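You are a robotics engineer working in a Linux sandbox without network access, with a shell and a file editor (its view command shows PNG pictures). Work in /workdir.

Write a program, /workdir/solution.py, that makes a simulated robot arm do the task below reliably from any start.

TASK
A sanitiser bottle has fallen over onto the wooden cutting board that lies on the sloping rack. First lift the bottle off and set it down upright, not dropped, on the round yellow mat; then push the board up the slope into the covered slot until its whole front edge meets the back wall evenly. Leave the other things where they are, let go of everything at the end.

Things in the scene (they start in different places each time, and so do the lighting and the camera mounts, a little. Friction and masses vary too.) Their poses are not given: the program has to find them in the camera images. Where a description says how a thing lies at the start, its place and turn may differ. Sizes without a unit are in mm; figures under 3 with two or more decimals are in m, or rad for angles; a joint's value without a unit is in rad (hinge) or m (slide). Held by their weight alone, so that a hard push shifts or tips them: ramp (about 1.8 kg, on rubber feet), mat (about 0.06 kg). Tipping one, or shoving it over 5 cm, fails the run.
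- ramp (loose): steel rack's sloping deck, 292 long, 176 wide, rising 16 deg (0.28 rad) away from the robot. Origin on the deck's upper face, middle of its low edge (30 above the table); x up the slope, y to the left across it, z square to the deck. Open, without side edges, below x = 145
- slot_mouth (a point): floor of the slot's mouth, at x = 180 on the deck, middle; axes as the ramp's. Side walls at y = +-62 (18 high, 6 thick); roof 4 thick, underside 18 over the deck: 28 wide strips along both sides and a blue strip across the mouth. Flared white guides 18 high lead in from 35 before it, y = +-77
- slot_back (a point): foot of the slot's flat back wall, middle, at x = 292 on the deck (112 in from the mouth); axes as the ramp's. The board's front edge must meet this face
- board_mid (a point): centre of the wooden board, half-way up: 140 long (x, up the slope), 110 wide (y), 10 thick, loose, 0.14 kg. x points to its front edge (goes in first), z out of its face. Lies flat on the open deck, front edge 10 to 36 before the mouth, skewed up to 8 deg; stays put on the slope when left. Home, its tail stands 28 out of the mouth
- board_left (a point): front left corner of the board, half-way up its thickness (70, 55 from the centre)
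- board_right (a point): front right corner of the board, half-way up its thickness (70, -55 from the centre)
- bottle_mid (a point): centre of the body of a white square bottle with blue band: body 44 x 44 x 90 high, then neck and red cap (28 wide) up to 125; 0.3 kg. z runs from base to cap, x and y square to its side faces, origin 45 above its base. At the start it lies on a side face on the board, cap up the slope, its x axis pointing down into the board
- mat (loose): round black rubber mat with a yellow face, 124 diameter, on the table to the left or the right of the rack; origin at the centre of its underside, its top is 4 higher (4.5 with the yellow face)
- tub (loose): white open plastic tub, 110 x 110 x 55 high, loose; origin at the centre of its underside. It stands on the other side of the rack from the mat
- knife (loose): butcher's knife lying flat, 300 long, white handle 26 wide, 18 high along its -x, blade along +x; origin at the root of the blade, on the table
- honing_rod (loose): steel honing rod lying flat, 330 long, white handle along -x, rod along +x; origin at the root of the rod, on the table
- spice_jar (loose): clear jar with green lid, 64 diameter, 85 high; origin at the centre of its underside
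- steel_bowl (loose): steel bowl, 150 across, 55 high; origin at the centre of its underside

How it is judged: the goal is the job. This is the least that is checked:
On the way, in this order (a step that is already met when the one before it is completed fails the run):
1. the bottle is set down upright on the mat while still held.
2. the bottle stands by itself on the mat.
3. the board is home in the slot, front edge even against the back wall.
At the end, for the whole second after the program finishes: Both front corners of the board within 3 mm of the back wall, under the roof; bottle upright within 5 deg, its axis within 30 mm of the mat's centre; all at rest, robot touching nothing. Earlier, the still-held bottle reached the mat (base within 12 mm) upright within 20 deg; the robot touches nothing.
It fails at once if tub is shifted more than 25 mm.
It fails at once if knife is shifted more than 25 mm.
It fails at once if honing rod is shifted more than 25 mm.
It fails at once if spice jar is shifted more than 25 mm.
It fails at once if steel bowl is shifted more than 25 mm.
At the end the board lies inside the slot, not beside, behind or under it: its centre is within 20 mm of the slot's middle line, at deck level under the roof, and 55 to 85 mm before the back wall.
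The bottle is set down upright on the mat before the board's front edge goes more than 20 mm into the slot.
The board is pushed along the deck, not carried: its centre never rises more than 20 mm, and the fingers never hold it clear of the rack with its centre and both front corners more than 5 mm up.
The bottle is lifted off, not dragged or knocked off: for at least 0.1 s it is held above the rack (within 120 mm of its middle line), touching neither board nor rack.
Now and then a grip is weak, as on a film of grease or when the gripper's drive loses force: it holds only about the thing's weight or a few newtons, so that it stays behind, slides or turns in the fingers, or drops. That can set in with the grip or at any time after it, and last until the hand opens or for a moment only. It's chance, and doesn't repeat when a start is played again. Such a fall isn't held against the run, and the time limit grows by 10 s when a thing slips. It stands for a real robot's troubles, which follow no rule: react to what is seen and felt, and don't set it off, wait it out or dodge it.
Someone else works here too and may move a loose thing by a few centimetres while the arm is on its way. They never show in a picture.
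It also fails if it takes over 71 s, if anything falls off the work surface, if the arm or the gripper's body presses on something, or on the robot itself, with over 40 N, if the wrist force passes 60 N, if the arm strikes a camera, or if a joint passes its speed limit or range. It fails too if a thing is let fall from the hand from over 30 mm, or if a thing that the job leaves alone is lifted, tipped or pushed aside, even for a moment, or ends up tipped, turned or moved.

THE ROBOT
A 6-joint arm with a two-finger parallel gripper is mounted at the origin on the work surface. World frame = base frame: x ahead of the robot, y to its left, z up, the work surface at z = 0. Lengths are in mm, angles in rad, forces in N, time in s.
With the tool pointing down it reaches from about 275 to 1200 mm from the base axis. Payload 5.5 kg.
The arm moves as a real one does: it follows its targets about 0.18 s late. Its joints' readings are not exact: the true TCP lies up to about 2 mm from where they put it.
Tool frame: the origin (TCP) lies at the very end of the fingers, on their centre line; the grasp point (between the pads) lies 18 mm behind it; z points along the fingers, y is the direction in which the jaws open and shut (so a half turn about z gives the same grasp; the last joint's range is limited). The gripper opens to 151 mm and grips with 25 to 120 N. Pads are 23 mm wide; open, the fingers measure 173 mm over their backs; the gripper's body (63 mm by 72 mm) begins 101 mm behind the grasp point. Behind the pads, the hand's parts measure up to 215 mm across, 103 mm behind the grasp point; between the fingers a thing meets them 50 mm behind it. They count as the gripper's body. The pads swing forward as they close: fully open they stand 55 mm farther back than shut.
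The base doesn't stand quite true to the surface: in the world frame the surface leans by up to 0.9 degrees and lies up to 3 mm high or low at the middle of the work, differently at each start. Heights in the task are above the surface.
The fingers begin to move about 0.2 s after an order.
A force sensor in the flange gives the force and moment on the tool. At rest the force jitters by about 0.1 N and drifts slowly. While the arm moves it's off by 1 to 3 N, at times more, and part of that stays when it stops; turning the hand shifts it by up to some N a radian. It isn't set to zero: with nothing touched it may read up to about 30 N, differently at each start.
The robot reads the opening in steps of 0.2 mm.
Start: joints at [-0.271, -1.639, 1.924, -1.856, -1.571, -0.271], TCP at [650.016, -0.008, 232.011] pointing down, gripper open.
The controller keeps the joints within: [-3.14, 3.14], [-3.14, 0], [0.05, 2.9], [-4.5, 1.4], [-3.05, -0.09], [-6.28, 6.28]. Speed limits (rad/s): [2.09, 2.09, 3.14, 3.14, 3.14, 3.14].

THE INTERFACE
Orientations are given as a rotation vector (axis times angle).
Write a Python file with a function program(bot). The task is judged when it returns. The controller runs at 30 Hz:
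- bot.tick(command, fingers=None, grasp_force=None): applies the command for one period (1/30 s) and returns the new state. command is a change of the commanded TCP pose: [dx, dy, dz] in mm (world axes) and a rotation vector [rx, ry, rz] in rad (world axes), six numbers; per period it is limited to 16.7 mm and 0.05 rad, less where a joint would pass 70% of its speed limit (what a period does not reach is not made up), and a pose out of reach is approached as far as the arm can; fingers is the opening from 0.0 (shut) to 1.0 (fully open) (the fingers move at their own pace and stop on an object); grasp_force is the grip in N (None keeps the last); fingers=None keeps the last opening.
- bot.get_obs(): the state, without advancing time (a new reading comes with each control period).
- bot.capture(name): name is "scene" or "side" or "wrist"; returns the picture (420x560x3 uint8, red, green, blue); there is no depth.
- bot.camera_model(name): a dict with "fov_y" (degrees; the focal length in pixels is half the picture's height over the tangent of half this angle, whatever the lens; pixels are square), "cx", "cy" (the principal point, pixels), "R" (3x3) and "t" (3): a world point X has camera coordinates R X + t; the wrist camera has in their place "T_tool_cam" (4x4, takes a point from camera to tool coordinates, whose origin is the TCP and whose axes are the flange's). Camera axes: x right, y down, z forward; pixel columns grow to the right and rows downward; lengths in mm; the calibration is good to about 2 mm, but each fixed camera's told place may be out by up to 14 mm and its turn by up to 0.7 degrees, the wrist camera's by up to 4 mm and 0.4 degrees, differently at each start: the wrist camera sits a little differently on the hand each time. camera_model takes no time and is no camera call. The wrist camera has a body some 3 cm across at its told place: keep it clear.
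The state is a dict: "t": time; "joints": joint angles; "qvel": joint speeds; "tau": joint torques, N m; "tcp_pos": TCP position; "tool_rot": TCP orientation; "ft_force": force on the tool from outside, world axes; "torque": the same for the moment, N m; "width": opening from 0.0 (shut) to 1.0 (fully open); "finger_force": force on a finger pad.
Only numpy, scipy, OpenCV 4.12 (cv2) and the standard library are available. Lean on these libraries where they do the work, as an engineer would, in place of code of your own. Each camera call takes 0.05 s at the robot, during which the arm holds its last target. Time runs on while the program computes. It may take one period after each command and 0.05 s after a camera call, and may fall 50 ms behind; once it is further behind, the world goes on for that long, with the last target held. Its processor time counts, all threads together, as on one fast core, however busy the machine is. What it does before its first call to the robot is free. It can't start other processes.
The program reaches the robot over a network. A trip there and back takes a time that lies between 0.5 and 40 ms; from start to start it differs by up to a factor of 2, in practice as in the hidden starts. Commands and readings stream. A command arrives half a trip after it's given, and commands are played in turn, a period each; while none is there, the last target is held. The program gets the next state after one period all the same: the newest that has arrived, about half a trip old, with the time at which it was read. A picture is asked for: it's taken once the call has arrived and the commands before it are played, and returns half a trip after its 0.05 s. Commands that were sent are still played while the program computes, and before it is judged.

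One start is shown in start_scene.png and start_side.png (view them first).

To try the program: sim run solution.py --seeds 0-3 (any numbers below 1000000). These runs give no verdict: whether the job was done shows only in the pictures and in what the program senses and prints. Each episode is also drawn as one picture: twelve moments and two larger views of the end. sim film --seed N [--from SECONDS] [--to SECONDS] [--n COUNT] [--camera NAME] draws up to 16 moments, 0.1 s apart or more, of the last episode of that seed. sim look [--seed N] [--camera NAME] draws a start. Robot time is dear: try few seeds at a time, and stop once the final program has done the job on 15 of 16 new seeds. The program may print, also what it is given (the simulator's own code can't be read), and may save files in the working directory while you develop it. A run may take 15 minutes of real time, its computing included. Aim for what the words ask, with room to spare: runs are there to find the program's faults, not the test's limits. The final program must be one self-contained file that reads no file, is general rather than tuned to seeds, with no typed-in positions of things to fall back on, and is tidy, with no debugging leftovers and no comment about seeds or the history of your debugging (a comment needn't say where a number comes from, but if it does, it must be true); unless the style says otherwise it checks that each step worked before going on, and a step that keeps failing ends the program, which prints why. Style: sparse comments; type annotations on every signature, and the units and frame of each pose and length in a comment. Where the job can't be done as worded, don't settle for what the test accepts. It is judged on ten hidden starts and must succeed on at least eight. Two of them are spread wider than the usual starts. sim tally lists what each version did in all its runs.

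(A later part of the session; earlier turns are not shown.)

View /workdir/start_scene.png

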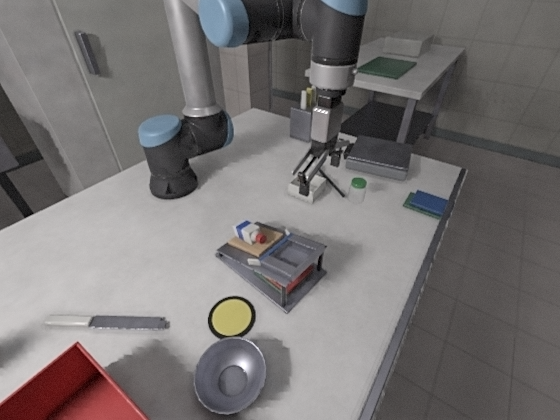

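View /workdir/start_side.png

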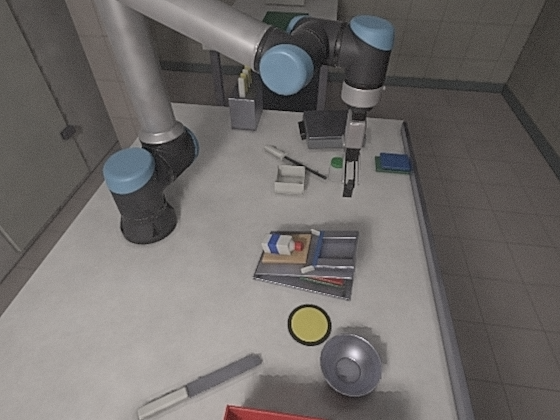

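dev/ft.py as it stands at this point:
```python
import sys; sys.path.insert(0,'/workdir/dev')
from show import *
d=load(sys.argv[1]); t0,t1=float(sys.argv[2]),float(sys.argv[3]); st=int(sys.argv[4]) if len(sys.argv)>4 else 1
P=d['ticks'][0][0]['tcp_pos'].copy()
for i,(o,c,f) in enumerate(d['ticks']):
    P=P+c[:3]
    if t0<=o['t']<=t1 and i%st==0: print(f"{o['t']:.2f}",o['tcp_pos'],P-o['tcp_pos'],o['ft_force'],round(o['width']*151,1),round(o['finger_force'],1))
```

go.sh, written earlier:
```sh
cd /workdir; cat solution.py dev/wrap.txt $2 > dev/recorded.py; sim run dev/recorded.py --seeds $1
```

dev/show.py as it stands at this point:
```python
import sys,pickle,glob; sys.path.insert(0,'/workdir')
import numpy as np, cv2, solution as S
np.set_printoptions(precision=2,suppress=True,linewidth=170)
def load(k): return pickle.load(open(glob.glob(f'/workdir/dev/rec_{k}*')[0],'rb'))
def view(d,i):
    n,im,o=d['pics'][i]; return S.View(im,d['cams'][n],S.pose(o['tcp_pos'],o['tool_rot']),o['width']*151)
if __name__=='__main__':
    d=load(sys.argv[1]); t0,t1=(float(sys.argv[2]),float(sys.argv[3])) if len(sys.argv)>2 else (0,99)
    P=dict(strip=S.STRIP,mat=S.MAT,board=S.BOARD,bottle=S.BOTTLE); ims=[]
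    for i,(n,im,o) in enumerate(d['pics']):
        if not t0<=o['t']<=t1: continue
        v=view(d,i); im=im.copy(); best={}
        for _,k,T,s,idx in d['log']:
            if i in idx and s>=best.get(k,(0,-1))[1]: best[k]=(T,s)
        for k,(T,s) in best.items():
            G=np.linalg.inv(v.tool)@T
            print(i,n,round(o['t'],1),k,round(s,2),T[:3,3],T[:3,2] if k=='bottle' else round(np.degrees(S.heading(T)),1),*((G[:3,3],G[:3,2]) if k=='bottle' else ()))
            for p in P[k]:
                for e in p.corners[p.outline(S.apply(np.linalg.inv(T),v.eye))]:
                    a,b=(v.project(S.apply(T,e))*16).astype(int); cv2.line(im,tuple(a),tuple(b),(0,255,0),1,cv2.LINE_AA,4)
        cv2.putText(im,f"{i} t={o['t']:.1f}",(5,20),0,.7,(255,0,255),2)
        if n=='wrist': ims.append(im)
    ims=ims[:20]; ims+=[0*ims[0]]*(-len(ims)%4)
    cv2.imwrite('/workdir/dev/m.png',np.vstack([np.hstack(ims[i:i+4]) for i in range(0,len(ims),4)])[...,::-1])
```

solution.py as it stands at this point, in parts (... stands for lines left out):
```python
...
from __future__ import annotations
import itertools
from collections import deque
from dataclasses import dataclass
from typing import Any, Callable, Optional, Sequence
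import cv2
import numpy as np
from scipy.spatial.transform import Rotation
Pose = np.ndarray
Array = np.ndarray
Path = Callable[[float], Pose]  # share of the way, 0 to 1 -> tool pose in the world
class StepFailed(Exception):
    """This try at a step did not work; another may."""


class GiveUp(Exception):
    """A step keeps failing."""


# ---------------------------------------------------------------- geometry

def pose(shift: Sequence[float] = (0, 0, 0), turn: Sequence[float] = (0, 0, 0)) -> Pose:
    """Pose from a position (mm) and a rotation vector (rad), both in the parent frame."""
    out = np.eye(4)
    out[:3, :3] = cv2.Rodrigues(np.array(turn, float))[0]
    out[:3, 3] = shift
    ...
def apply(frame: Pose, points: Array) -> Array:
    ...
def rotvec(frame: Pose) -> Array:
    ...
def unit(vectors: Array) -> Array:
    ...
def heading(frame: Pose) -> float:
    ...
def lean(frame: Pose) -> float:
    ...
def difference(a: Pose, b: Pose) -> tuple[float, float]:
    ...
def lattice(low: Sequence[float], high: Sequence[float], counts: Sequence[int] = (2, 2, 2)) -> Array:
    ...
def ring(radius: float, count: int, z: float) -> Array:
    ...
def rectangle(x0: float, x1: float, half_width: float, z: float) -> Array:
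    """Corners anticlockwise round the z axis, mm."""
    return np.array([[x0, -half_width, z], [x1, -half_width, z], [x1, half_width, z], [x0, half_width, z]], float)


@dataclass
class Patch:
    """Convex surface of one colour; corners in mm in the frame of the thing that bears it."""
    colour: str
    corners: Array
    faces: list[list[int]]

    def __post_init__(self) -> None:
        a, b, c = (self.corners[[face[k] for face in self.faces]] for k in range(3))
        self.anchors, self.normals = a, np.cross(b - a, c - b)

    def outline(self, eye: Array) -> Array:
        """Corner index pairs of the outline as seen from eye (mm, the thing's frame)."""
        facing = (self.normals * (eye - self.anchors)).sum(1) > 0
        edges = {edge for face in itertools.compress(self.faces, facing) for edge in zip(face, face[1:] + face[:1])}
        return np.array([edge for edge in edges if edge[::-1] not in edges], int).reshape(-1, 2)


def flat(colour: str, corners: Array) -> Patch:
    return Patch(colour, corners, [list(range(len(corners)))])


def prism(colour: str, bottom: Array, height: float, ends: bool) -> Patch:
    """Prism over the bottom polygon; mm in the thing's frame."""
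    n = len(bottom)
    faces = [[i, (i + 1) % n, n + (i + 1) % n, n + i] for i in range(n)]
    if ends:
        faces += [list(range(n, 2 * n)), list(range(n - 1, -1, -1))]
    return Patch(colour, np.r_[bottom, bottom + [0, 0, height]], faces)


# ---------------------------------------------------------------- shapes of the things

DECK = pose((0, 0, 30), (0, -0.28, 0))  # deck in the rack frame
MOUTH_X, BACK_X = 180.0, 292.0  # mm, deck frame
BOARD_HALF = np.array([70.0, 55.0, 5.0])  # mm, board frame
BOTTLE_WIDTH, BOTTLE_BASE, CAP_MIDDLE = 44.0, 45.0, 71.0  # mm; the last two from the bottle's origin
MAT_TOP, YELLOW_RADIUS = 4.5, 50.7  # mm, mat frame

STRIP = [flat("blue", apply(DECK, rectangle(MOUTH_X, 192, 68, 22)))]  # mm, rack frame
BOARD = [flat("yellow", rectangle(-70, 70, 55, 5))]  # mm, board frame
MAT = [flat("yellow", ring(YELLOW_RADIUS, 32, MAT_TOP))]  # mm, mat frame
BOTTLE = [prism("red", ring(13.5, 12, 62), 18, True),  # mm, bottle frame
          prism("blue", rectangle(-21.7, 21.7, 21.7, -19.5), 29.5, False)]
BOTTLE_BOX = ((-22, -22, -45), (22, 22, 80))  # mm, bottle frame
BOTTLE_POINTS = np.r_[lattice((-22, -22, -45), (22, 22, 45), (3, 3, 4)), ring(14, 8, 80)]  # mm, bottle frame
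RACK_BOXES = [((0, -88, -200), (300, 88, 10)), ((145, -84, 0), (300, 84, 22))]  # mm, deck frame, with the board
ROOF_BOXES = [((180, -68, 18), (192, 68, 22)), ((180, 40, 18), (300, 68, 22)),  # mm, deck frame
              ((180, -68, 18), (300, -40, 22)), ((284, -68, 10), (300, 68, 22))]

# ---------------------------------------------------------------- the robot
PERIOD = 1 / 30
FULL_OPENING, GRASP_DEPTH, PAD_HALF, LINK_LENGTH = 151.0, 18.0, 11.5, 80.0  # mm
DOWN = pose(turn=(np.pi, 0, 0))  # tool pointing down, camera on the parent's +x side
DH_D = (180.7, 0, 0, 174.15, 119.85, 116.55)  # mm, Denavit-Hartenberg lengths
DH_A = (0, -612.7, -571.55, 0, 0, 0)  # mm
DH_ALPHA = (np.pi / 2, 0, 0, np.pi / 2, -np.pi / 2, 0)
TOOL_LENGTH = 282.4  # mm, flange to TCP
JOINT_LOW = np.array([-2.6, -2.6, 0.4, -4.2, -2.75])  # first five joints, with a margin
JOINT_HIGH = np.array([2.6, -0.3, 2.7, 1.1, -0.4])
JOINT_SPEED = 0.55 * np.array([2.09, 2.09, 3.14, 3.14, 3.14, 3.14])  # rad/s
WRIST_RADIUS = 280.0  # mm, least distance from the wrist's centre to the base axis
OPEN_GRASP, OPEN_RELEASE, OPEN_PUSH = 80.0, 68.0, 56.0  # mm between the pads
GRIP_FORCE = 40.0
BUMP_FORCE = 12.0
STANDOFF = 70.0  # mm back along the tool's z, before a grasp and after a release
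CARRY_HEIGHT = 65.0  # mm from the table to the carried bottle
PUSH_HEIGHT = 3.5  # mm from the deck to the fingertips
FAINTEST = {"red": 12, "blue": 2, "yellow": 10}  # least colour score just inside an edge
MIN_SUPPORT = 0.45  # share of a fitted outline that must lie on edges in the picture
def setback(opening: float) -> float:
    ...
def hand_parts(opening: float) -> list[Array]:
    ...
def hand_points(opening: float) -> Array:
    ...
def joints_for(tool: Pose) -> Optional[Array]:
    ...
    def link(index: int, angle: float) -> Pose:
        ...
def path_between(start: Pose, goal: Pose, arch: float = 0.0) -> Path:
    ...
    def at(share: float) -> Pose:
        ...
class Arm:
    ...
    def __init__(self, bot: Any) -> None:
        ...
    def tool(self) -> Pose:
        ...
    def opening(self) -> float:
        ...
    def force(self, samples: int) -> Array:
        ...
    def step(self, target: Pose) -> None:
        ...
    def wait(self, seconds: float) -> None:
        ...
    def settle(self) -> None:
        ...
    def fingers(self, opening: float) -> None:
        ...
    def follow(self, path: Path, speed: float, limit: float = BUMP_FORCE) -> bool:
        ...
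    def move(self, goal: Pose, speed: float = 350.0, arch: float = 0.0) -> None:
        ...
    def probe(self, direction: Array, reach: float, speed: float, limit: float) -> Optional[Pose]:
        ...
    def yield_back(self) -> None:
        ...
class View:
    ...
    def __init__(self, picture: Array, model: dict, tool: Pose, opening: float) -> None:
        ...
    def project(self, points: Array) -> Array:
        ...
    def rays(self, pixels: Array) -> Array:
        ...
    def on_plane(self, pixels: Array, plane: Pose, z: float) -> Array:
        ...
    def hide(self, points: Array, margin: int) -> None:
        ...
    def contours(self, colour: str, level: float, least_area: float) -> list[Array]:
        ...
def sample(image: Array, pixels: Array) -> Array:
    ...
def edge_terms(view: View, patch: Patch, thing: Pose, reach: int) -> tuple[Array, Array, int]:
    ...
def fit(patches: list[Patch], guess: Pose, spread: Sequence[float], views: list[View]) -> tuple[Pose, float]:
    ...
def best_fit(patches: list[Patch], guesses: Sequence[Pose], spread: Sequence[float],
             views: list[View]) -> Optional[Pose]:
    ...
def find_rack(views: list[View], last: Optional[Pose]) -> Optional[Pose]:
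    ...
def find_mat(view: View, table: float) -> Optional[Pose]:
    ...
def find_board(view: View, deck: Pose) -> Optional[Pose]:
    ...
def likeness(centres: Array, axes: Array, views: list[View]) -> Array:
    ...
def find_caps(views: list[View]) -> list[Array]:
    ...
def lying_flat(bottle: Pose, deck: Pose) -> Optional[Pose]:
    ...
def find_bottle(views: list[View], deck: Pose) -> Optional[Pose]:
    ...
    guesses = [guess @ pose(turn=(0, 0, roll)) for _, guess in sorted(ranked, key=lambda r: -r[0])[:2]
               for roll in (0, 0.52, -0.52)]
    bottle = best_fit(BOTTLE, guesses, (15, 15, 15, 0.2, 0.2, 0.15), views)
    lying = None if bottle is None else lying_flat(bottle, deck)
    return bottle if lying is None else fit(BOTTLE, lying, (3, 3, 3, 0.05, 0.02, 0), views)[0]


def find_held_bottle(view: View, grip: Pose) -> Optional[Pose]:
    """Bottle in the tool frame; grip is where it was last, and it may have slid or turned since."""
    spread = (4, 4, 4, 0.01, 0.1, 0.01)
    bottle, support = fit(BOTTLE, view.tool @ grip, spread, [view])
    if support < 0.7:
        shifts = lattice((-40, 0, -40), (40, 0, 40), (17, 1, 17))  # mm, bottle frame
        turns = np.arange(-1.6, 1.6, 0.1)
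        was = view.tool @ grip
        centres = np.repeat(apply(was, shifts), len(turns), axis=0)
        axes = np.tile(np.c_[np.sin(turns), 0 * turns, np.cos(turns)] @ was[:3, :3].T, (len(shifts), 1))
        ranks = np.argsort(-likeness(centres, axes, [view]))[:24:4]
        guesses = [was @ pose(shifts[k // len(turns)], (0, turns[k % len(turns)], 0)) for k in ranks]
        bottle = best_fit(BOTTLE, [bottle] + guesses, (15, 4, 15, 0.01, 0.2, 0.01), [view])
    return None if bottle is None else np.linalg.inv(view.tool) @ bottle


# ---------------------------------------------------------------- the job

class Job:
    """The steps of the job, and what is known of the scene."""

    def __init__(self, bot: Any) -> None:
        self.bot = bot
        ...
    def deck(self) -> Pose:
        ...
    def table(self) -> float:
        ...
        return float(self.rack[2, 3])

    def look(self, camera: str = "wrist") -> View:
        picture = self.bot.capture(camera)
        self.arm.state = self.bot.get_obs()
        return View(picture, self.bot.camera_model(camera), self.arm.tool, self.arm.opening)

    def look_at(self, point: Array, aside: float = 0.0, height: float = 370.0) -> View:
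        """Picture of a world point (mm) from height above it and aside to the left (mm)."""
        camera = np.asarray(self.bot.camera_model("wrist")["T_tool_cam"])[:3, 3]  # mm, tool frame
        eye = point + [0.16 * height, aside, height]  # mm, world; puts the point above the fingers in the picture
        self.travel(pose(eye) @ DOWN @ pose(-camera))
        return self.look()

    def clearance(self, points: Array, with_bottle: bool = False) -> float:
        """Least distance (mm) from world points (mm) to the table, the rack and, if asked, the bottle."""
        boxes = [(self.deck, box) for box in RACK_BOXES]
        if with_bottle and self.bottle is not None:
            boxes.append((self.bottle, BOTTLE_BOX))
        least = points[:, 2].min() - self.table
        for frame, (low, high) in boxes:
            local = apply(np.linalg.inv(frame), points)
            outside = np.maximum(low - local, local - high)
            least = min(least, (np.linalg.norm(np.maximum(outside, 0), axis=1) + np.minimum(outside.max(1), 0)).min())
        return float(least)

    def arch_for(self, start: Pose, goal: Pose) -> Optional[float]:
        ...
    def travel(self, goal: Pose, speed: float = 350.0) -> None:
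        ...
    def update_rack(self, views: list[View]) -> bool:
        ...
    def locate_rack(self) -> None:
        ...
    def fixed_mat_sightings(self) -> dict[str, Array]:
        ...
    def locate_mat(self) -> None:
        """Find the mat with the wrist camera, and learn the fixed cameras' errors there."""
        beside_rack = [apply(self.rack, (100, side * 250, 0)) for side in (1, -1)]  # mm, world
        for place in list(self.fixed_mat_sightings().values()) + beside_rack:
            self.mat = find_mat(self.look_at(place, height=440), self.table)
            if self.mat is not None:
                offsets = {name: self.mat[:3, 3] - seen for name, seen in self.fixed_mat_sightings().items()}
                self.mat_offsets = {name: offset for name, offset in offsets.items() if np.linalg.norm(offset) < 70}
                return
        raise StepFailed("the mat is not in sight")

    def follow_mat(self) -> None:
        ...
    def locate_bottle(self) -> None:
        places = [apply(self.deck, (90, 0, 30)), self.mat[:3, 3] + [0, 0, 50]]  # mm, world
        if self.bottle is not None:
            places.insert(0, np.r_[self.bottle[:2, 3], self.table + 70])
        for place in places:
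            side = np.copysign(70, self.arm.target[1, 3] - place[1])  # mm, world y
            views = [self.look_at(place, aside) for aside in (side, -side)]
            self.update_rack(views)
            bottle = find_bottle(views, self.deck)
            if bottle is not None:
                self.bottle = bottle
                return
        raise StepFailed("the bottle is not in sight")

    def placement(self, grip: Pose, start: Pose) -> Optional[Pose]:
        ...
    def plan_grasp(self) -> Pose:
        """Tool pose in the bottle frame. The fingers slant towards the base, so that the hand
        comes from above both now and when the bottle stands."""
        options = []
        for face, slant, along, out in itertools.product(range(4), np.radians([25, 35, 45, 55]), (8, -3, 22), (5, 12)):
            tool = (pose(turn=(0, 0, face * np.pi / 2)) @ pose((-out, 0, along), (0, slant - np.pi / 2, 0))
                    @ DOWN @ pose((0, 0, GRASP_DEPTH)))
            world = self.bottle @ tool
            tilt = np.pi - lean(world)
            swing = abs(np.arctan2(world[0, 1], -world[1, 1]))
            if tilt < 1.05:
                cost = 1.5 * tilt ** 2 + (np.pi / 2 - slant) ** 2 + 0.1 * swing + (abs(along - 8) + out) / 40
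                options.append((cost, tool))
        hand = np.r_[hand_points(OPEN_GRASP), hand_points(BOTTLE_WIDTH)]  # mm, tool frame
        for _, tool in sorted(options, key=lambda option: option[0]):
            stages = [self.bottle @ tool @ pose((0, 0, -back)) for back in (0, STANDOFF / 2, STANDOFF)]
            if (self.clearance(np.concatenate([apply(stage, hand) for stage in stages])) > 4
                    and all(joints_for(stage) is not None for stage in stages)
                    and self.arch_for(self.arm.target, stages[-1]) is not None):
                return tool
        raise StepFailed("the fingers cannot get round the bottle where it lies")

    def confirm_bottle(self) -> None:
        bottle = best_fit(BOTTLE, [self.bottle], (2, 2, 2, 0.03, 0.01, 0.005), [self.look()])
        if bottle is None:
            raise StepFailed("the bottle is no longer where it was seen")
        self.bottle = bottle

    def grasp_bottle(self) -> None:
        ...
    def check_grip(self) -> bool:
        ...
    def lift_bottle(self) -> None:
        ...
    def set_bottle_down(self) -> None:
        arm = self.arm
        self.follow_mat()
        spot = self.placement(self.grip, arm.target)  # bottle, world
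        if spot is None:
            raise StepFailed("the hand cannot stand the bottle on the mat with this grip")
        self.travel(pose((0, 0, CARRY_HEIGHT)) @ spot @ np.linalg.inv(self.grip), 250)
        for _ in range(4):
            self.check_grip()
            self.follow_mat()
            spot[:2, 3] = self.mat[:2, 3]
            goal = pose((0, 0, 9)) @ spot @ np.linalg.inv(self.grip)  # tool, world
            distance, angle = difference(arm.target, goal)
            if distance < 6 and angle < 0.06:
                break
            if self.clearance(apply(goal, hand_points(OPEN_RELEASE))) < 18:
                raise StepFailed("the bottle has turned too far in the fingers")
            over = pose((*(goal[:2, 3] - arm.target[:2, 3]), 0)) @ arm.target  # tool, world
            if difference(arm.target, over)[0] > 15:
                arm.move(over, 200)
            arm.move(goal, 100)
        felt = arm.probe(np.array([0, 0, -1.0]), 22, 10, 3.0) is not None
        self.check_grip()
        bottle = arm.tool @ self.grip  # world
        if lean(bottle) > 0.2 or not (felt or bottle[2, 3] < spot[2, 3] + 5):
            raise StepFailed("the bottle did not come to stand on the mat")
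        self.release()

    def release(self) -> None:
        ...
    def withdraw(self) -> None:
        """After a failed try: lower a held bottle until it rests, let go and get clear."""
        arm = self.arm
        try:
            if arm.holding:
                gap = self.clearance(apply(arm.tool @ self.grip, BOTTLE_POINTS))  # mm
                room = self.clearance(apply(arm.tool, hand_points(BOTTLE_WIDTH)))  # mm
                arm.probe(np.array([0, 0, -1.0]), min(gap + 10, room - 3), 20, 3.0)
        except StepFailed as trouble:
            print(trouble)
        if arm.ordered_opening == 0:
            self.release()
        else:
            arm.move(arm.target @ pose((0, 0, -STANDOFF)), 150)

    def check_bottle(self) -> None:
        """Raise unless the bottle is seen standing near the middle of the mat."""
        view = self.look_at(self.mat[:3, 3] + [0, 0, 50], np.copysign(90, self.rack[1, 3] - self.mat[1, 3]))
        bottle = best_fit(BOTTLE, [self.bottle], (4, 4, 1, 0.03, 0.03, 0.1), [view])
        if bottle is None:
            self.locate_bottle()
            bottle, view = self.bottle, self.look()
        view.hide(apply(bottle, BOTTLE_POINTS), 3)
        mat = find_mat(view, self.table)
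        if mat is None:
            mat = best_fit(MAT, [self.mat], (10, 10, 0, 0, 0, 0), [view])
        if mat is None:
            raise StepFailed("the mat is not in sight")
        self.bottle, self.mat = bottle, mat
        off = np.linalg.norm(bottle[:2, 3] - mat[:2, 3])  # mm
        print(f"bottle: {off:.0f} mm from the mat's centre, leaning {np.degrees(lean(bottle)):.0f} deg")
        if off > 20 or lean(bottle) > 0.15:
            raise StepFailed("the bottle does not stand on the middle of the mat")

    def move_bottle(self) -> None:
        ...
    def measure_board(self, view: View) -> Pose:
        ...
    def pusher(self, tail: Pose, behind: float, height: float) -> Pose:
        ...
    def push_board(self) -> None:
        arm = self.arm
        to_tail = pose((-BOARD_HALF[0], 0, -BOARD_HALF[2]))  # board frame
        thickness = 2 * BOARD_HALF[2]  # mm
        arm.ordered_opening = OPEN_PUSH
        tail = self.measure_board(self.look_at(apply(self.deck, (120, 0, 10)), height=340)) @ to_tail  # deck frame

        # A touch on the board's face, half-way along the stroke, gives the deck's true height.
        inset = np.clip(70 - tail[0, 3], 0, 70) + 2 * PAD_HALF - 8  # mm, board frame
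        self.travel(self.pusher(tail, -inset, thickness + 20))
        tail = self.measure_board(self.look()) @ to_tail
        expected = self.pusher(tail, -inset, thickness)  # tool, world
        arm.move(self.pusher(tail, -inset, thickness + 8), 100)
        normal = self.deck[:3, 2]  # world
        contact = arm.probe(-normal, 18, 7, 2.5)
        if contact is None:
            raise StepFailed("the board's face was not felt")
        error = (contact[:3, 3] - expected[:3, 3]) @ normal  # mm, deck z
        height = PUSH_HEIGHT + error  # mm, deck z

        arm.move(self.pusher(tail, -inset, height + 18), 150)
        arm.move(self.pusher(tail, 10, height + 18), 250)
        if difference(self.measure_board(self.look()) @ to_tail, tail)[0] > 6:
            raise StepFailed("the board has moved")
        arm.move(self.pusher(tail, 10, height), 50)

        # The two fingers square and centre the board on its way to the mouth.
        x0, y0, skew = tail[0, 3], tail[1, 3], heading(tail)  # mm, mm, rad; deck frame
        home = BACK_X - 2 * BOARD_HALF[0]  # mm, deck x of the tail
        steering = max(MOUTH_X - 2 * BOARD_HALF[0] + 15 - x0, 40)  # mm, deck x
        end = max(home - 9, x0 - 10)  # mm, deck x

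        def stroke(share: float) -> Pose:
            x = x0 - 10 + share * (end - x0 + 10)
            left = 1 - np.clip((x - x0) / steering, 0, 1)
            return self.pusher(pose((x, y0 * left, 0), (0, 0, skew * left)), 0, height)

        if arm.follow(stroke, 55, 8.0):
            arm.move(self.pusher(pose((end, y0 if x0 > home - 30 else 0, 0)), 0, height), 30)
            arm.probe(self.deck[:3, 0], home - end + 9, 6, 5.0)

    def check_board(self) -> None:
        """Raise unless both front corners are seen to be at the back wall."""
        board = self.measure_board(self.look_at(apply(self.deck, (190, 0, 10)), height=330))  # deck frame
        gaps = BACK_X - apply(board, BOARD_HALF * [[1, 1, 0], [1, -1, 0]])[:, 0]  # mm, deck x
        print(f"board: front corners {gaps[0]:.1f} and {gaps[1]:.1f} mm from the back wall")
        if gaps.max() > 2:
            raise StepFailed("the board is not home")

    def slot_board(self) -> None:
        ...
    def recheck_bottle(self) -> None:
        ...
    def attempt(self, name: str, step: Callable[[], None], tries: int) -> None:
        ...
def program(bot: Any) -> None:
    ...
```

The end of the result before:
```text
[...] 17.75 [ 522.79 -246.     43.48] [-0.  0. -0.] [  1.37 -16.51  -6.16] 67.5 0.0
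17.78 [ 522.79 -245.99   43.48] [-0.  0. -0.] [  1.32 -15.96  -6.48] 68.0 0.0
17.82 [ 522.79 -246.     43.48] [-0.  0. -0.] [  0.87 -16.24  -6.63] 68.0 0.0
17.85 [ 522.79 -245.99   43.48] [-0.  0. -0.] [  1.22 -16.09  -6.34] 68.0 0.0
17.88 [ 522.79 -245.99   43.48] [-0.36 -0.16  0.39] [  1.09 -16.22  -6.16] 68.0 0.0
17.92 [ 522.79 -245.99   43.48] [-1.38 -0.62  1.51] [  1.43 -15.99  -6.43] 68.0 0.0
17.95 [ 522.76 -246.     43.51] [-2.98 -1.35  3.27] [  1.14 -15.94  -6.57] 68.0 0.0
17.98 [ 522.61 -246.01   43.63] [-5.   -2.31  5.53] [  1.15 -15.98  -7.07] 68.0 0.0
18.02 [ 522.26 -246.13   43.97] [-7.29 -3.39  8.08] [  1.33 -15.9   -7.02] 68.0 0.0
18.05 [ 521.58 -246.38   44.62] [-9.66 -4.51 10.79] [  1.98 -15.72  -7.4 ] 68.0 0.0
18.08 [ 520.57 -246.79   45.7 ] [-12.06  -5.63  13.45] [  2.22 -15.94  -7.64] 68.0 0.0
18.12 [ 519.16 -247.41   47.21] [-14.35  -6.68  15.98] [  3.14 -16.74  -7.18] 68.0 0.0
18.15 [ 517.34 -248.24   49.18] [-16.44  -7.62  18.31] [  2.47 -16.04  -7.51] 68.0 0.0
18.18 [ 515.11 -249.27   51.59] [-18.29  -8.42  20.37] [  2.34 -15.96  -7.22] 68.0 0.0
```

```bash
cd /workdir; cat > dev/ed.py <<'E'
class Ed:
    def __init__(s): s.s=open('/workdir/solution.py').read()
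    def rep(s,a,b):
        assert s.s.count(a)==1,(s.s.count(a),a)
        s.s=s.s.replace(a,b)
    def between(s,a,b,new):
        i=s.s.index(a); j=s.s.index(b,i); s.s=s.s[:i]+new+s.s[j:]
    def save(s): open('/workdir/solution.py','w').write(s.s)
E
python3 - <<'E'
import sys; sys.path.insert(0,'dev')
from ed import Ed
e=Ed()
e.rep("""BOTTLE = [prism("red", ring(13.5, 12, 62), 18, True),  # mm, bottle frame
          prism("blue", rectangle(-21.7, 21.7, 21.7, -19.5), 29.5, False)]
""","""CAP = [prism("red", ring(13.5, 12, 62), 18, True)]  # mm, bottle frame
BOTTLE = CAP + [prism("blue", rectangle(-21.7, 21.7, 21.7, -19.5), 29.5, False)]  # mm, bottle frame
""")
e.rep("""        self.anchors, self.normals = a, np.cross(b - a, c - b)
""","""        self.anchors, self.normals = a, unit(np.cross(b - a, c - b))
""")
e.rep("""        facing = (self.normals * (eye - self.anchors)).sum(1) > 0
""","""        facing = (self.normals * unit(eye - self.anchors)).sum(1) > self.grazing
""")
e.rep("""    faces: list[list[int]]
""","""    faces: list[list[int]]
    grazing: float = 0.0  # sine of the flattest angle at which a face still shows its colour
""")
e.rep("""def prism(colour: str, bottom: Array, height: float, ends: bool) -> Patch:""","""def prism(colour: str, bottom: Array, height: float, ends: bool, grazing: float = 0.0) -> Patch:""")
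e.rep("[0, 0, height]], faces)","[0, 0, height]], faces, grazing)")
e.rep("29.5, False)]","29.5, False, 0.17)]")
e.between("def find_held_bottle","# ------------------------------------------------------"+"---------- the job",'''def track_bottle(view: View, last: Pose, spread: Sequence[float]) -> Optional[Pose]:
    """Pose (world) of a bottle that is still about where it was last (world); spread as for fit."""
    bottle, support = fit(BOTTLE, last, spread, [view])
    if support > 0.6:
        return bottle
    bottle, support = fit(CAP, last, (2, 2, 2, 0, 0, 0), [view])  # glare can hide the band
    return bottle if support > 0.6 and difference(bottle, last)[0] < 6 else None


def find_held_bottle(view: View, grip: Pose) -> Optional[Pose]:
    """Bottle in the tool frame; grip is where it was last, and it may have slid or turned since."""
    last = view.tool @ grip  # world
    bottle = track_bottle(view, last, (4, 4, 4, 0.01, 0.1, 0.01))
    if bottle is None:
        shifts = lattice((-40, 0, -40), (40, 0, 40), (17, 1, 17))  # mm, bottle frame
        turns = np.arange(-1.6, 1.6, 0.1)
        centres = np.repeat(apply(last, shifts), len(turns), axis=0)
        axes = np.tile(np.c_[np.sin(turns), 0 * turns, np.cos(turns)] @ last[:3, :3].T, (len(shifts), 1))
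        ranks = np.argsort(-likeness(centres, axes, [view]))[:24:4]
        guesses = [last @ pose(shifts[k // len(turns)], (0, turns[k % len(turns)], 0)) for k in ranks]
        bottle = best_fit(BOTTLE, guesses, (15, 4, 15, 0.01, 0.2, 0.01), [view])
    return None if bottle is None else np.linalg.inv(view.tool) @ bottle


''')
e.between("    def look_at","    def clearance",'''    def look_at(self, point: Array, aside: float = 0.0, distance: float = 370.0, slant: float = 0.0) -> View:
        """Picture of a world point (mm) from a distance (mm) and aside to the left (mm).

        With a slant (rad) the camera looks back from the far side of the point.
        """
        camera = np.asarray(self.bot.camera_model("wrist")["T_tool_cam"])[:3, 3]  # mm, tool frame
        eye = pose(point, (0, slant, 0)) @ pose((0.16 * distance, aside, distance))  # world; sees past the fingers
        self.travel(eye @ DOWN @ pose(-camera))
        return self.look()

    def look_twice(self, point: Array, slant: float = 0.0) -> list[View]:
        """Stereo pair of a world point (mm)."""
        near = np.copysign(70, self.arm.target[1, 3] - point[1])  # mm, world y
        return [self.look_at(point, aside, slant=slant) for aside in (near, -near)]

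''')
e.rep("place, height=440","place, distance=440")
e.rep("height=340","distance=340"); e.rep("height=330","distance=330")
e.between("            side = np.copysign(70","            if bottle is not None:","""            views = self.look_twice(place)
            self.update_rack(views)
            bottle = find_bottle(views, self.deck)
            caps = find_caps(views)
            if caps and (bottle is None or lean(bottle) < 0.5):  # a standing bottle shows no band from above
                cap = min(caps, key=lambda found: np.linalg.norm(found - place))  # mm, world
                bottle = find_bottle(self.look_twice(cap - [0, 0, 40], 0.6), self.deck)
""")
e.rep("best_fit(BOTTLE, [self.bottle], (2, 2, 2, 0.03, 0.01, 0.005), [self.look()])","track_bottle(self.look(), self.bottle, (2, 2, 2, 0.03, 0.01, 0.005))")
e.rep("np.radians([25, 35, 45, 55])","np.radians([20, 32, 42])")
e.rep("pose((0, 0, 9)) @ spot","pose((0, 0, 12)) @ spot")
e.rep("22, 10, 3.0","24, 7, 2.5")
e.rep("""                arm.probe(np.array([0, 0, -1.0]), min(gap + 10, room - 3), 20, 3.0)
""","""                fast = max(min(gap, room) - 25, 0)  # mm, world z
                arm.move(pose((0, 0, -fast)) @ arm.target, 80)
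                arm.probe(np.array([0, 0, -1.0]), min(gap + 10, room - 3) - fast, 12, 2.5)
""")
e.rep("""        bottle = best_fit(BOTTLE, [self.bottle], (4, 4, 1, 0.03, 0.03, 0.1), [view])
        if bottle is None:
""","""        standing = pose((*self.bottle[:2, 3], self.mat[2, 3] + MAT_TOP + BOTTLE_BASE), (0, 0, heading(self.bottle)))
        bottle, support = fit(CAP, standing, (6, 6, 1, 0, 0, 0), [view])  # the cap's size shows its height
        if support < 0.7:
""")
e.rep("""        print(f"bottle: {off:.0f} mm from the mat's centre, leaning {np.degrees(lean(bottle)):.0f} deg")""","""        print(f"bottle: {off:.0f} mm from the mat's centre")""")
e.rep("thickness + 8), 100","thickness + 10), 100"); e.rep("-normal, 18, 7, 2.5","-normal, 20, 6, 2.0")
e.rep("home - end + 9, 6, 5.0","home - end + 9, 4.5, 4.0")
e.save()
E
sed -i "s/id(BOTTLE):'bottle'/id(BOTTLE):'bottle',id(CAP):'cap'/" dev/wrap.txt; sed -i "s/bottle=S.BOTTLE)/bottle=S.BOTTLE,cap=S.CAP)/" dev/show.py; bash dev/go.sh 1-2
```

```text
seed 1: ran (39.8 s, 0.07 s of it while the program computed)
  peaks (forces smoothed over 0.04 s; joint_speed as a share of its limit): {'wrist_N': 14.32, 'joint_speed': 0.52}
  printed:
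    find the rack, try 1, at 1.2 s: the rack's blue strip is not in sight
    find the rack: done at 1.2 s
    find the mat: done at 3.4 s
    bottle: 3 mm from the mat's centre
    stand the bottle on the mat: done at 21.8 s
    push the board home, try 1, at 26.2 s: the board is not to be seen on the deck
    push the board home, try 2, at 30.2 s: the board is not to be seen on the deck
    push the board home, try 3, at 34.3 s: the board is not to be seen on the deck
    push the board home, try 4, at 38.5 s: the board is not to be seen on the deck
    stopped: 'push the board home' failed 4 times
    rec 886328628_2.80
seed 2: ran (51.98 s, 0.11 s of it while the program computed)
  peaks (forces smoothed over 0.04 s; joint_speed as a share of its limit): {'wrist_N': 34.24, 'joint_speed': 0.5}; upsets: ['mat was moved 19 mm at 11.4 s']
  printed:
    find the rack: done at 0.1 s
    find the mat: done at 2.2 s
    bottle: 0 mm from the mat's centre
    stand the bottle on the mat: done at 22.0 s
    push the board home, try 1, at 29.2 s: the hand met something on its way
    push the board home, try 2, at 36.4 s: the hand met something on its way
    push the board home, try 3, at 43.5 s: the hand met something on its way
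    push the board home, try 4, at 50.6 s: the hand met something on its way
    stopped: 'push the board home' failed 4 times
    rec 080299066_0.56
seed 1 drawn, picture: /workdir/pics/film_6_1.png
seed 2 drawn, picture: /workdir/pics/film_6_2.png
2 run
```

```bash
cd /workdir; python3 dev/show.py 8863 20 31; cp dev/m.png dev/m1.png; python3 dev/show.py 0802 20 37; python3 dev/ft.py 0802 25 28.3 2
```

View /workdir/dev/m1.png

View /workdir/dev/m.png

```text
22 wrist 21.8 cap 0.71 [ 516.86 -245.65   49.66] 24.3
22 wrist 21.8 mat 1.0 [ 513.74 -246.8     0.33] 0.0
23 wrist 23.3 strip 1.0 [449.91 -10.64  -0.36] 10.0
23 wrist 23.3 board 0.52 [527.31   2.51  57.42] 8.3
24 wrist 24.7 strip 1.0 [449.11 -11.02  -1.88] 9.9
24 wrist 24.7 board 0.34 [526.34   1.44  55.82] 9.2
25 wrist 27.4 strip 1.0 [449.9  -10.66  -1.7 ] 10.0
25 wrist 27.4 board 0.61 [526.75   1.56  55.87] 8.6
26 wrist 28.8 strip 1.0 [449.17 -11.01  -2.06] 9.9
26 wrist 28.8 board 0.41 [525.35   1.34  55.33] 9.1
21 wrist 22.0 cap 0.89 [ 535.49 -261.7    47.33] 18.8
21 wrist 22.0 mat 0.98 [ 535.04 -261.77   -2.12] -0.0
22 wrist 23.4 strip 1.0 [445.38   8.95  -1.63] -9.9
22 wrist 23.4 board 0.96 [531.23  -2.47  58.46] -16.9
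23 wrist 24.9 strip 1.0 [444.71  11.32  -2.62] -10.2
23 wrist 24.9 board 0.99 [528.67  -0.63  56.95] -16.9
24 wrist 30.6 strip 1.0 [445.34   8.86  -1.96] -9.9
24 wrist 30.6 board 0.95 [531.11  -2.49  58.1 ] -16.9
25 wrist 32.0 strip 1.0 [444.79  11.42  -2.8 ] -10.2
25 wrist 32.0 board 0.99 [528.76  -0.58  56.78] -17.0
25.05 [508.89   3.66  71.98] [ 0.05  0.91 -7.02] [ -1.22  -7.47 -24.42] 56.0 0.0
25.12 [509.01   3.87  70.35] [-0.03  1.09 -8.43] [ -0.86  -6.94 -23.83] 56.0 0.0
25.18 [509.03   4.21  67.67] [-0.04  0.81 -6.23] [ -0.46  -6.59 -25.31] 56.0 0.0
25.25 [508.95   4.57  64.98] [ 0.04  0.44 -3.53] [ -1.08  -6.97 -25.95] 56.0 0.0
25.32 [508.88   4.82  63.2 ] [ 0.11  0.2  -1.76] [ -1.58  -6.96 -26.09] 56.0 0.0
25.38 [508.89   4.94  62.28] [ 0.1   0.08 -0.84] [ -1.45  -7.22 -25.02] 56.0 0.0
25.45 [508.94   4.98  61.88] [ 0.05  0.04 -0.44] [ -1.62  -6.8  -25.2 ] 56.0 0.0
25.52 [508.96   5.    61.64] [ 0.03  0.01 -0.2 ] [ -1.63  -7.   -24.76] 56.0 0.0
25.58 [508.97   5.02  61.54] [ 0.02 -0.   -0.09] [ -1.5   -6.89 -24.26] 56.0 0.0
25.65 [508.98   5.02  61.49] [ 0.12 -0.02 -0.43] [ -1.76  -6.89 -24.47] 56.0 0.0
25.72 [509.01   5.02  61.42] [ 0.19 -0.04 -0.75] [ -1.42  -7.11 -24.31] 56.0 0.0
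25.78 [509.07   5.01  61.23] [ 0.25 -0.05 -0.94] [ -1.22  -6.62 -24.34] 56.0 0.0
25.85 [509.15   4.99  60.95] [ 0.28 -0.06 -1.04] [ -1.38  -6.93 -24.2 ] 56.0 0.0
25.92 [509.24   4.98  60.61] [ 0.3  -0.06 -1.09] [ -0.68  -7.31 -24.36] 56.0 0.0
25.98 [509.34   4.96  60.25] [ 0.31 -0.06 -1.11] [ -1.03  -6.91 -24.37] 56.0 0.0
26.05 [509.44   4.94  59.87] [ 0.31 -0.07 -1.12] [ -0.67  -6.77 -23.98] 56.0 0.0
26.12 [509.55   4.92  59.5 ] [ 0.31 -0.07 -1.13] [ -0.81  -7.53 -24.24] 56.0 0.0
26.18 [509.66   4.9   59.11] [ 0.31 -0.06 -1.13] [ -1.2   -7.37 -24.28] 56.0 0.0
26.25 [509.76   4.89  58.72] [ 0.32 -0.07 -1.13] [ -1.32  -7.49 -24.34] 56.0 0.0
26.32 [509.87   4.86  58.35] [ 0.32 -0.06 -1.13] [ -1.26  -7.42 -25.  ] 56.0 0.0
26.38 [509.98   4.84  57.96] [ 0.32 -0.07 -1.13] [ -1.6   -7.62 -24.89] 56.0 0.0
26.45 [510.09   4.82  57.58] [ 0.32 -0.06 -1.13] [ -1.42  -7.56 -24.93] 56.0 0.0
26.52 [510.19   4.8   57.19] [ 0.32 -0.06 -1.13] [ -1.31  -7.39 -25.17] 56.0 0.0
26.58 [510.31   4.78  56.81] [ 0.32 -0.06 -1.14] [ -1.74  -8.08 -25.  ] 56.0 0.0
26.65 [510.41   4.77  56.42] [ 0.32 -0.07 -1.13] [ -1.69  -8.03 -24.74] 56.0 0.0
26.72 [510.52   4.74  56.04] [ 0.32 -0.06 -1.13] [ -1.71  -8.18 -24.74] 56.0 0.0
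26.78 [510.63   4.73  55.65] [ 0.32 -0.06 -1.13] [ -1.66  -8.15 -24.47] 56.0 0.0
26.85 [510.74   4.7   55.27] [ 0.32 -0.06 -1.13] [ -1.4   -8.07 -24.03] 56.0 0.0
26.92 [510.85   4.69  54.88] [ 0.32 -0.06 -1.13] [ -1.88  -7.76 -24.26] 56.0 0.0
26.98 [510.96   4.67  54.5 ] [ 0.32 -0.06 -1.13] [ -1.82  -7.36 -24.58] 56.0 0.0
27.05 [511.06   4.65  54.11] [ 0.32 -0.07 -1.13] [ -1.53  -7.65 -24.58] 56.0 0.0
27.12 [511.18   4.63  53.74] [ 0.32 -0.06 -1.14] [ -1.83  -7.57 -24.66] 56.0 0.0
27.18 [511.28   4.61  53.35] [ 0.32 -0.07 -1.13] [ -1.48  -7.22 -24.56] 56.0 0.0
27.25 [511.39   4.59  52.96] [ 0.32 -0.06 -1.13] [ -1.28  -7.36 -24.52] 56.0 0.0
27.32 [511.5    4.57  52.58] [ 0.32 -0.07 -1.14] [ -2.47  -7.01 -22.56] 56.0 1.2
27.38 [511.69   4.58  52.35] [-0.09 -0.01  0.1 ] [-17.47  -3.63  -4.8 ] 56.0 11.9
27.45 [511.82   4.6   52.28] [-0.22 -0.03  0.18] [-25.48  -2.69   4.79] 56.0 17.5
27.52 [511.74   4.59  52.39] [-0.14 -0.03  0.07] [-17.69  -4.6   -5.61] 56.0 11.3
27.58 [511.67   4.57  52.47] [-0.2   0.02  0.46] [-12.04  -5.95 -12.95] 56.0 7.1
27.65 [511.61   4.56  52.53] [ 0.03  0.01 -0.04] [ -7.41  -6.84 -17.87] 56.0 4.0
27.72 [511.52   4.57  52.82] [ 0.13 -0.   -0.33] [ -1.4   -6.87 -23.82] 56.0 0.0
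27.78 [511.57   4.59  52.82] [ 0.07 -0.02 -0.33] [ -1.3   -7.18 -24.3 ] 56.0 0.0
27.85 [511.59   4.6   52.68] [-0.43  0.12 -0.34] [ -1.5   -7.35 -24.35] 56.0 0.0
27.92 [511.6    4.6   52.61] [-2.94  0.88 -1.01] [ -2.51  -6.93 -22.51] 56.0 1.1
27.98 [511.24   4.64  52.54] [-4.2   1.33 -1.42] [ -0.33  -7.11 -23.86] 56.0 0.3
28.05 [510.02   5.02  52.15] [-2.98  0.95 -1.04] [ -0.98  -7.31 -24.23] 56.0 0.5
28.12 [508.8    5.42  51.78] [-1.76  0.55 -0.66] [ -0.6   -7.09 -23.43] 56.0 0.7
28.18 [508.04   5.66  51.55] [-1.    0.3  -0.44] [ -0.61  -7.06 -22.95] 56.0 0.6
28.25 [507.63   5.79  51.43] [-0.59  0.17 -0.32] [ -0.39  -7.54 -23.38] 56.0 0.6
```

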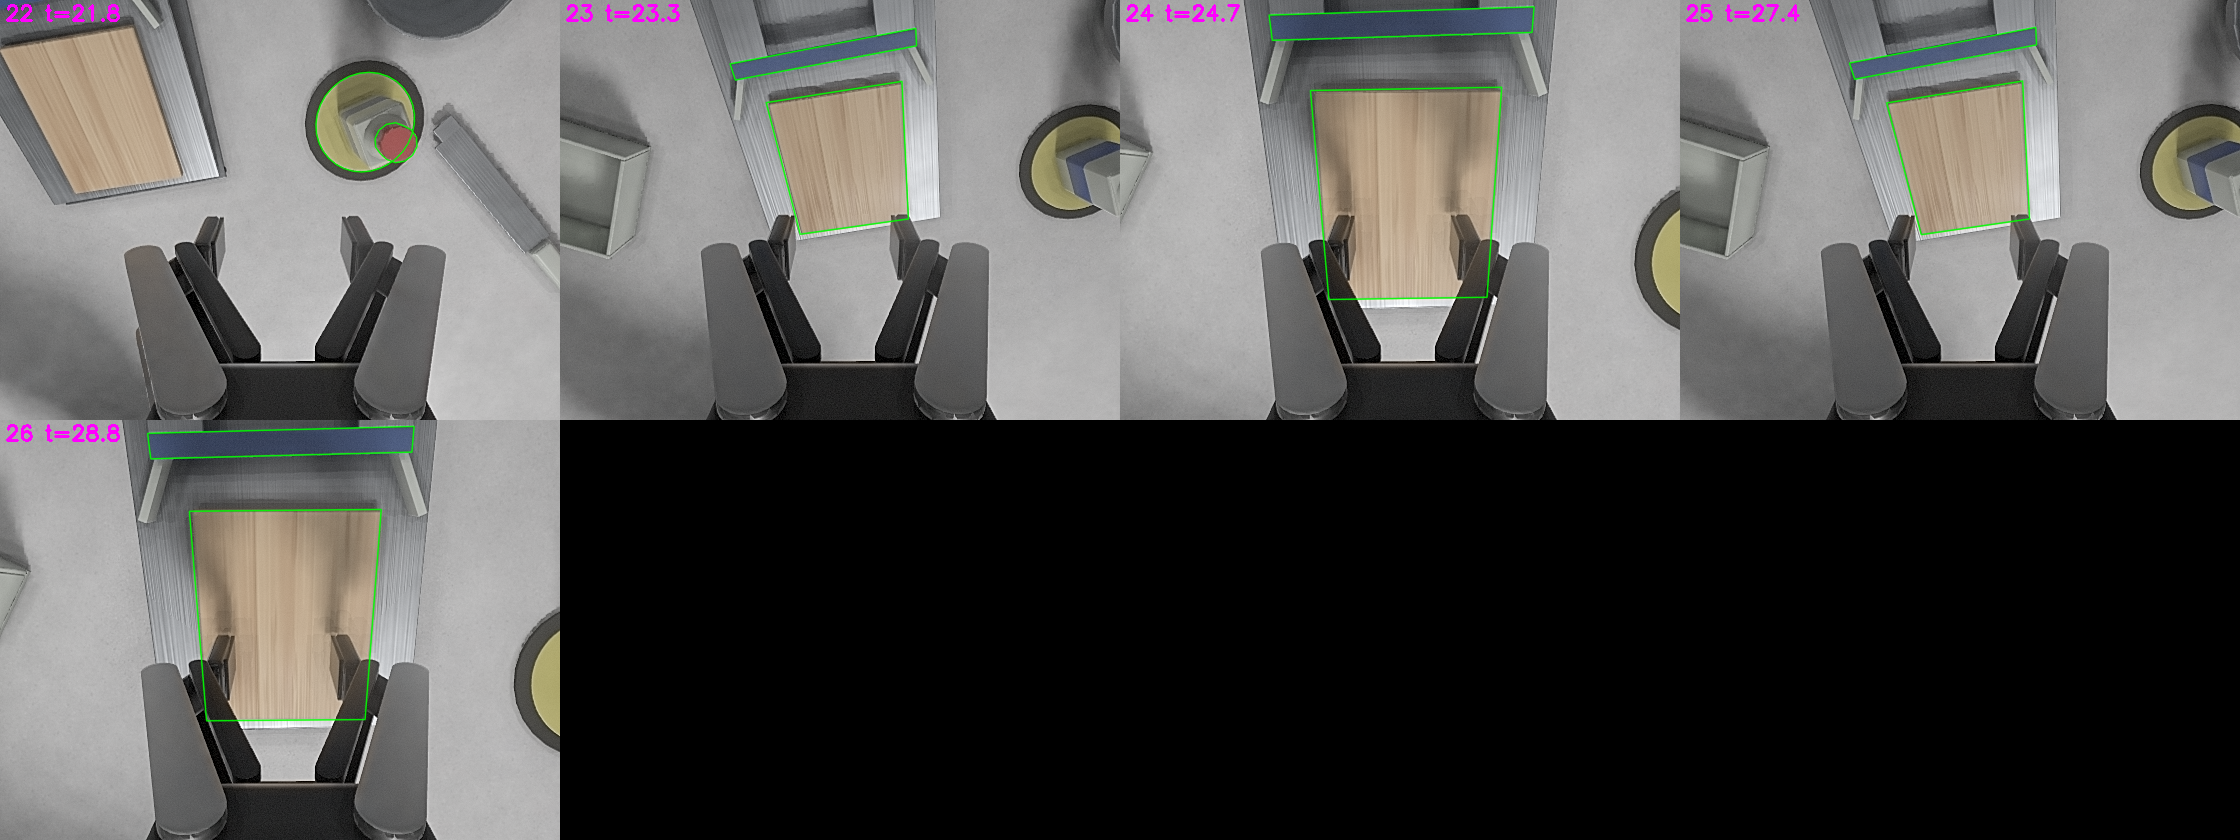

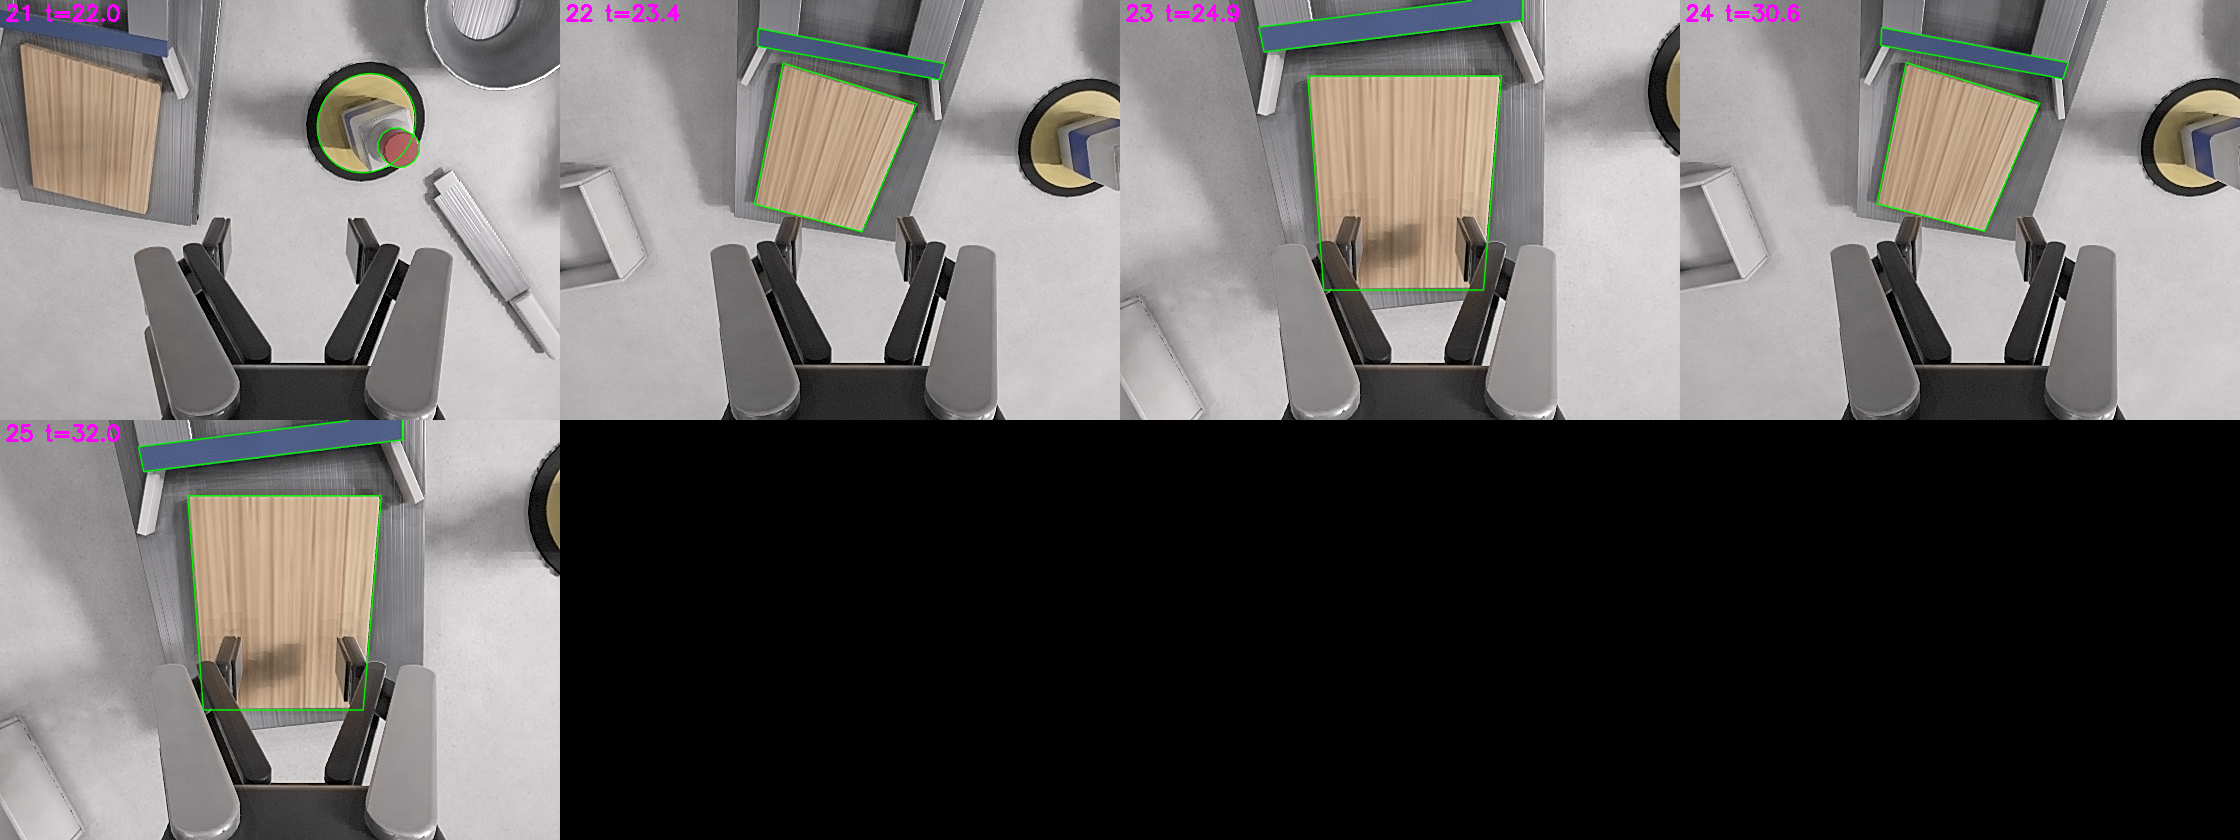

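```bash
cd /workdir; cat > dev/t.py <<'E'
import sys; sys.path.insert(0,'/workdir/dev')
from show import *
for k,ii in(('8863',(23,24)),('0802',(22,23))):
  d=load(k)
  for i in ii:
    v=view(d,i); R=S.find_rack([v],None)
    T=[l[2] for l in d['log'] if l[1]=='board' and i in l[4]][0]
    for m in (0,.6,1.2):
        P=[S.flat('yellow',S.rectangle(-70+m,70-m,55-m,5))]
        B,s=S.fit(P,T,(10,10,5,0.01,0.01,.1),[v]); e=S.edge_terms(v,P[0],B,3)[0]
        G=np.linalg.inv(R@S.DECK)@B
        print(k,i,m,round(s,2),np.abs(e).mean().round(2),G[:3,3],np.degrees(S.rotvec(G)), 'rackz',R[2,3].round(1))
        if k=='0802': print('   contact above board top',S.apply(np.linalg.inv(B),[511.5,4.57,52.6])[2]-5+S.setback(56))
E
python3 dev/t.py
```

```text
8863 23 0 0.66 0.14 [78.51 -0.82 -0.68] [ 0.03  0.03 -1.49] rackz -0.6
8863 23 0.6 0.66 0.11 [80.31 -0.92  2.35] [ 0.03  0.01 -1.48] rackz -0.6
8863 23 1.2 0.66 0.11 [82.18 -1.05  5.46] [ 0.02 -0.   -1.45] rackz -0.6
8863 24 0 0.48 0.12 [81.59 -1.35  1.63] [ 0.    0.05 -1.27] rackz -1.8
8863 24 0.6 0.48 0.12 [82.36 -1.31  4.18] [ 0.    0.03 -1.27] rackz -1.8
8863 24 1.2 0.5 0.13 [83.14 -1.27  6.71] [-0.    0.03 -1.28] rackz -1.8
0802 22 0 0.95 0.26 [89.81  3.58  0.89] [ 0.15  0.54 -6.74] rackz -0.4
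   contact above board top 2.8862011114157156
0802 22 0.6 0.96 0.21 [91.48  3.66  3.98] [ 0.13  0.48 -6.73] rackz -0.4
   contact above board top -0.1915248140375354
0802 22 1.2 0.96 0.18 [93.17  3.73  7.1 ] [ 0.11  0.4  -6.74] rackz -0.4
   contact above board top -3.288875753167929
0802 23 0 1.0 0.1 [89.58  3.37  1.36] [ 0.    0.03 -6.45] rackz -2.2
   contact above board top 4.021572432266552
0802 23 0.6 1.0 0.09 [90.25  3.32  3.92] [ 0.    0.02 -6.46] rackz -2.2
   contact above board top 1.4607572542678469
0802 23 1.2 1.0 0.09 [90.93  3.27  6.44] [-0.    0.01 -6.45] rackz -2.2
   contact above board top -1.059427837136937
```

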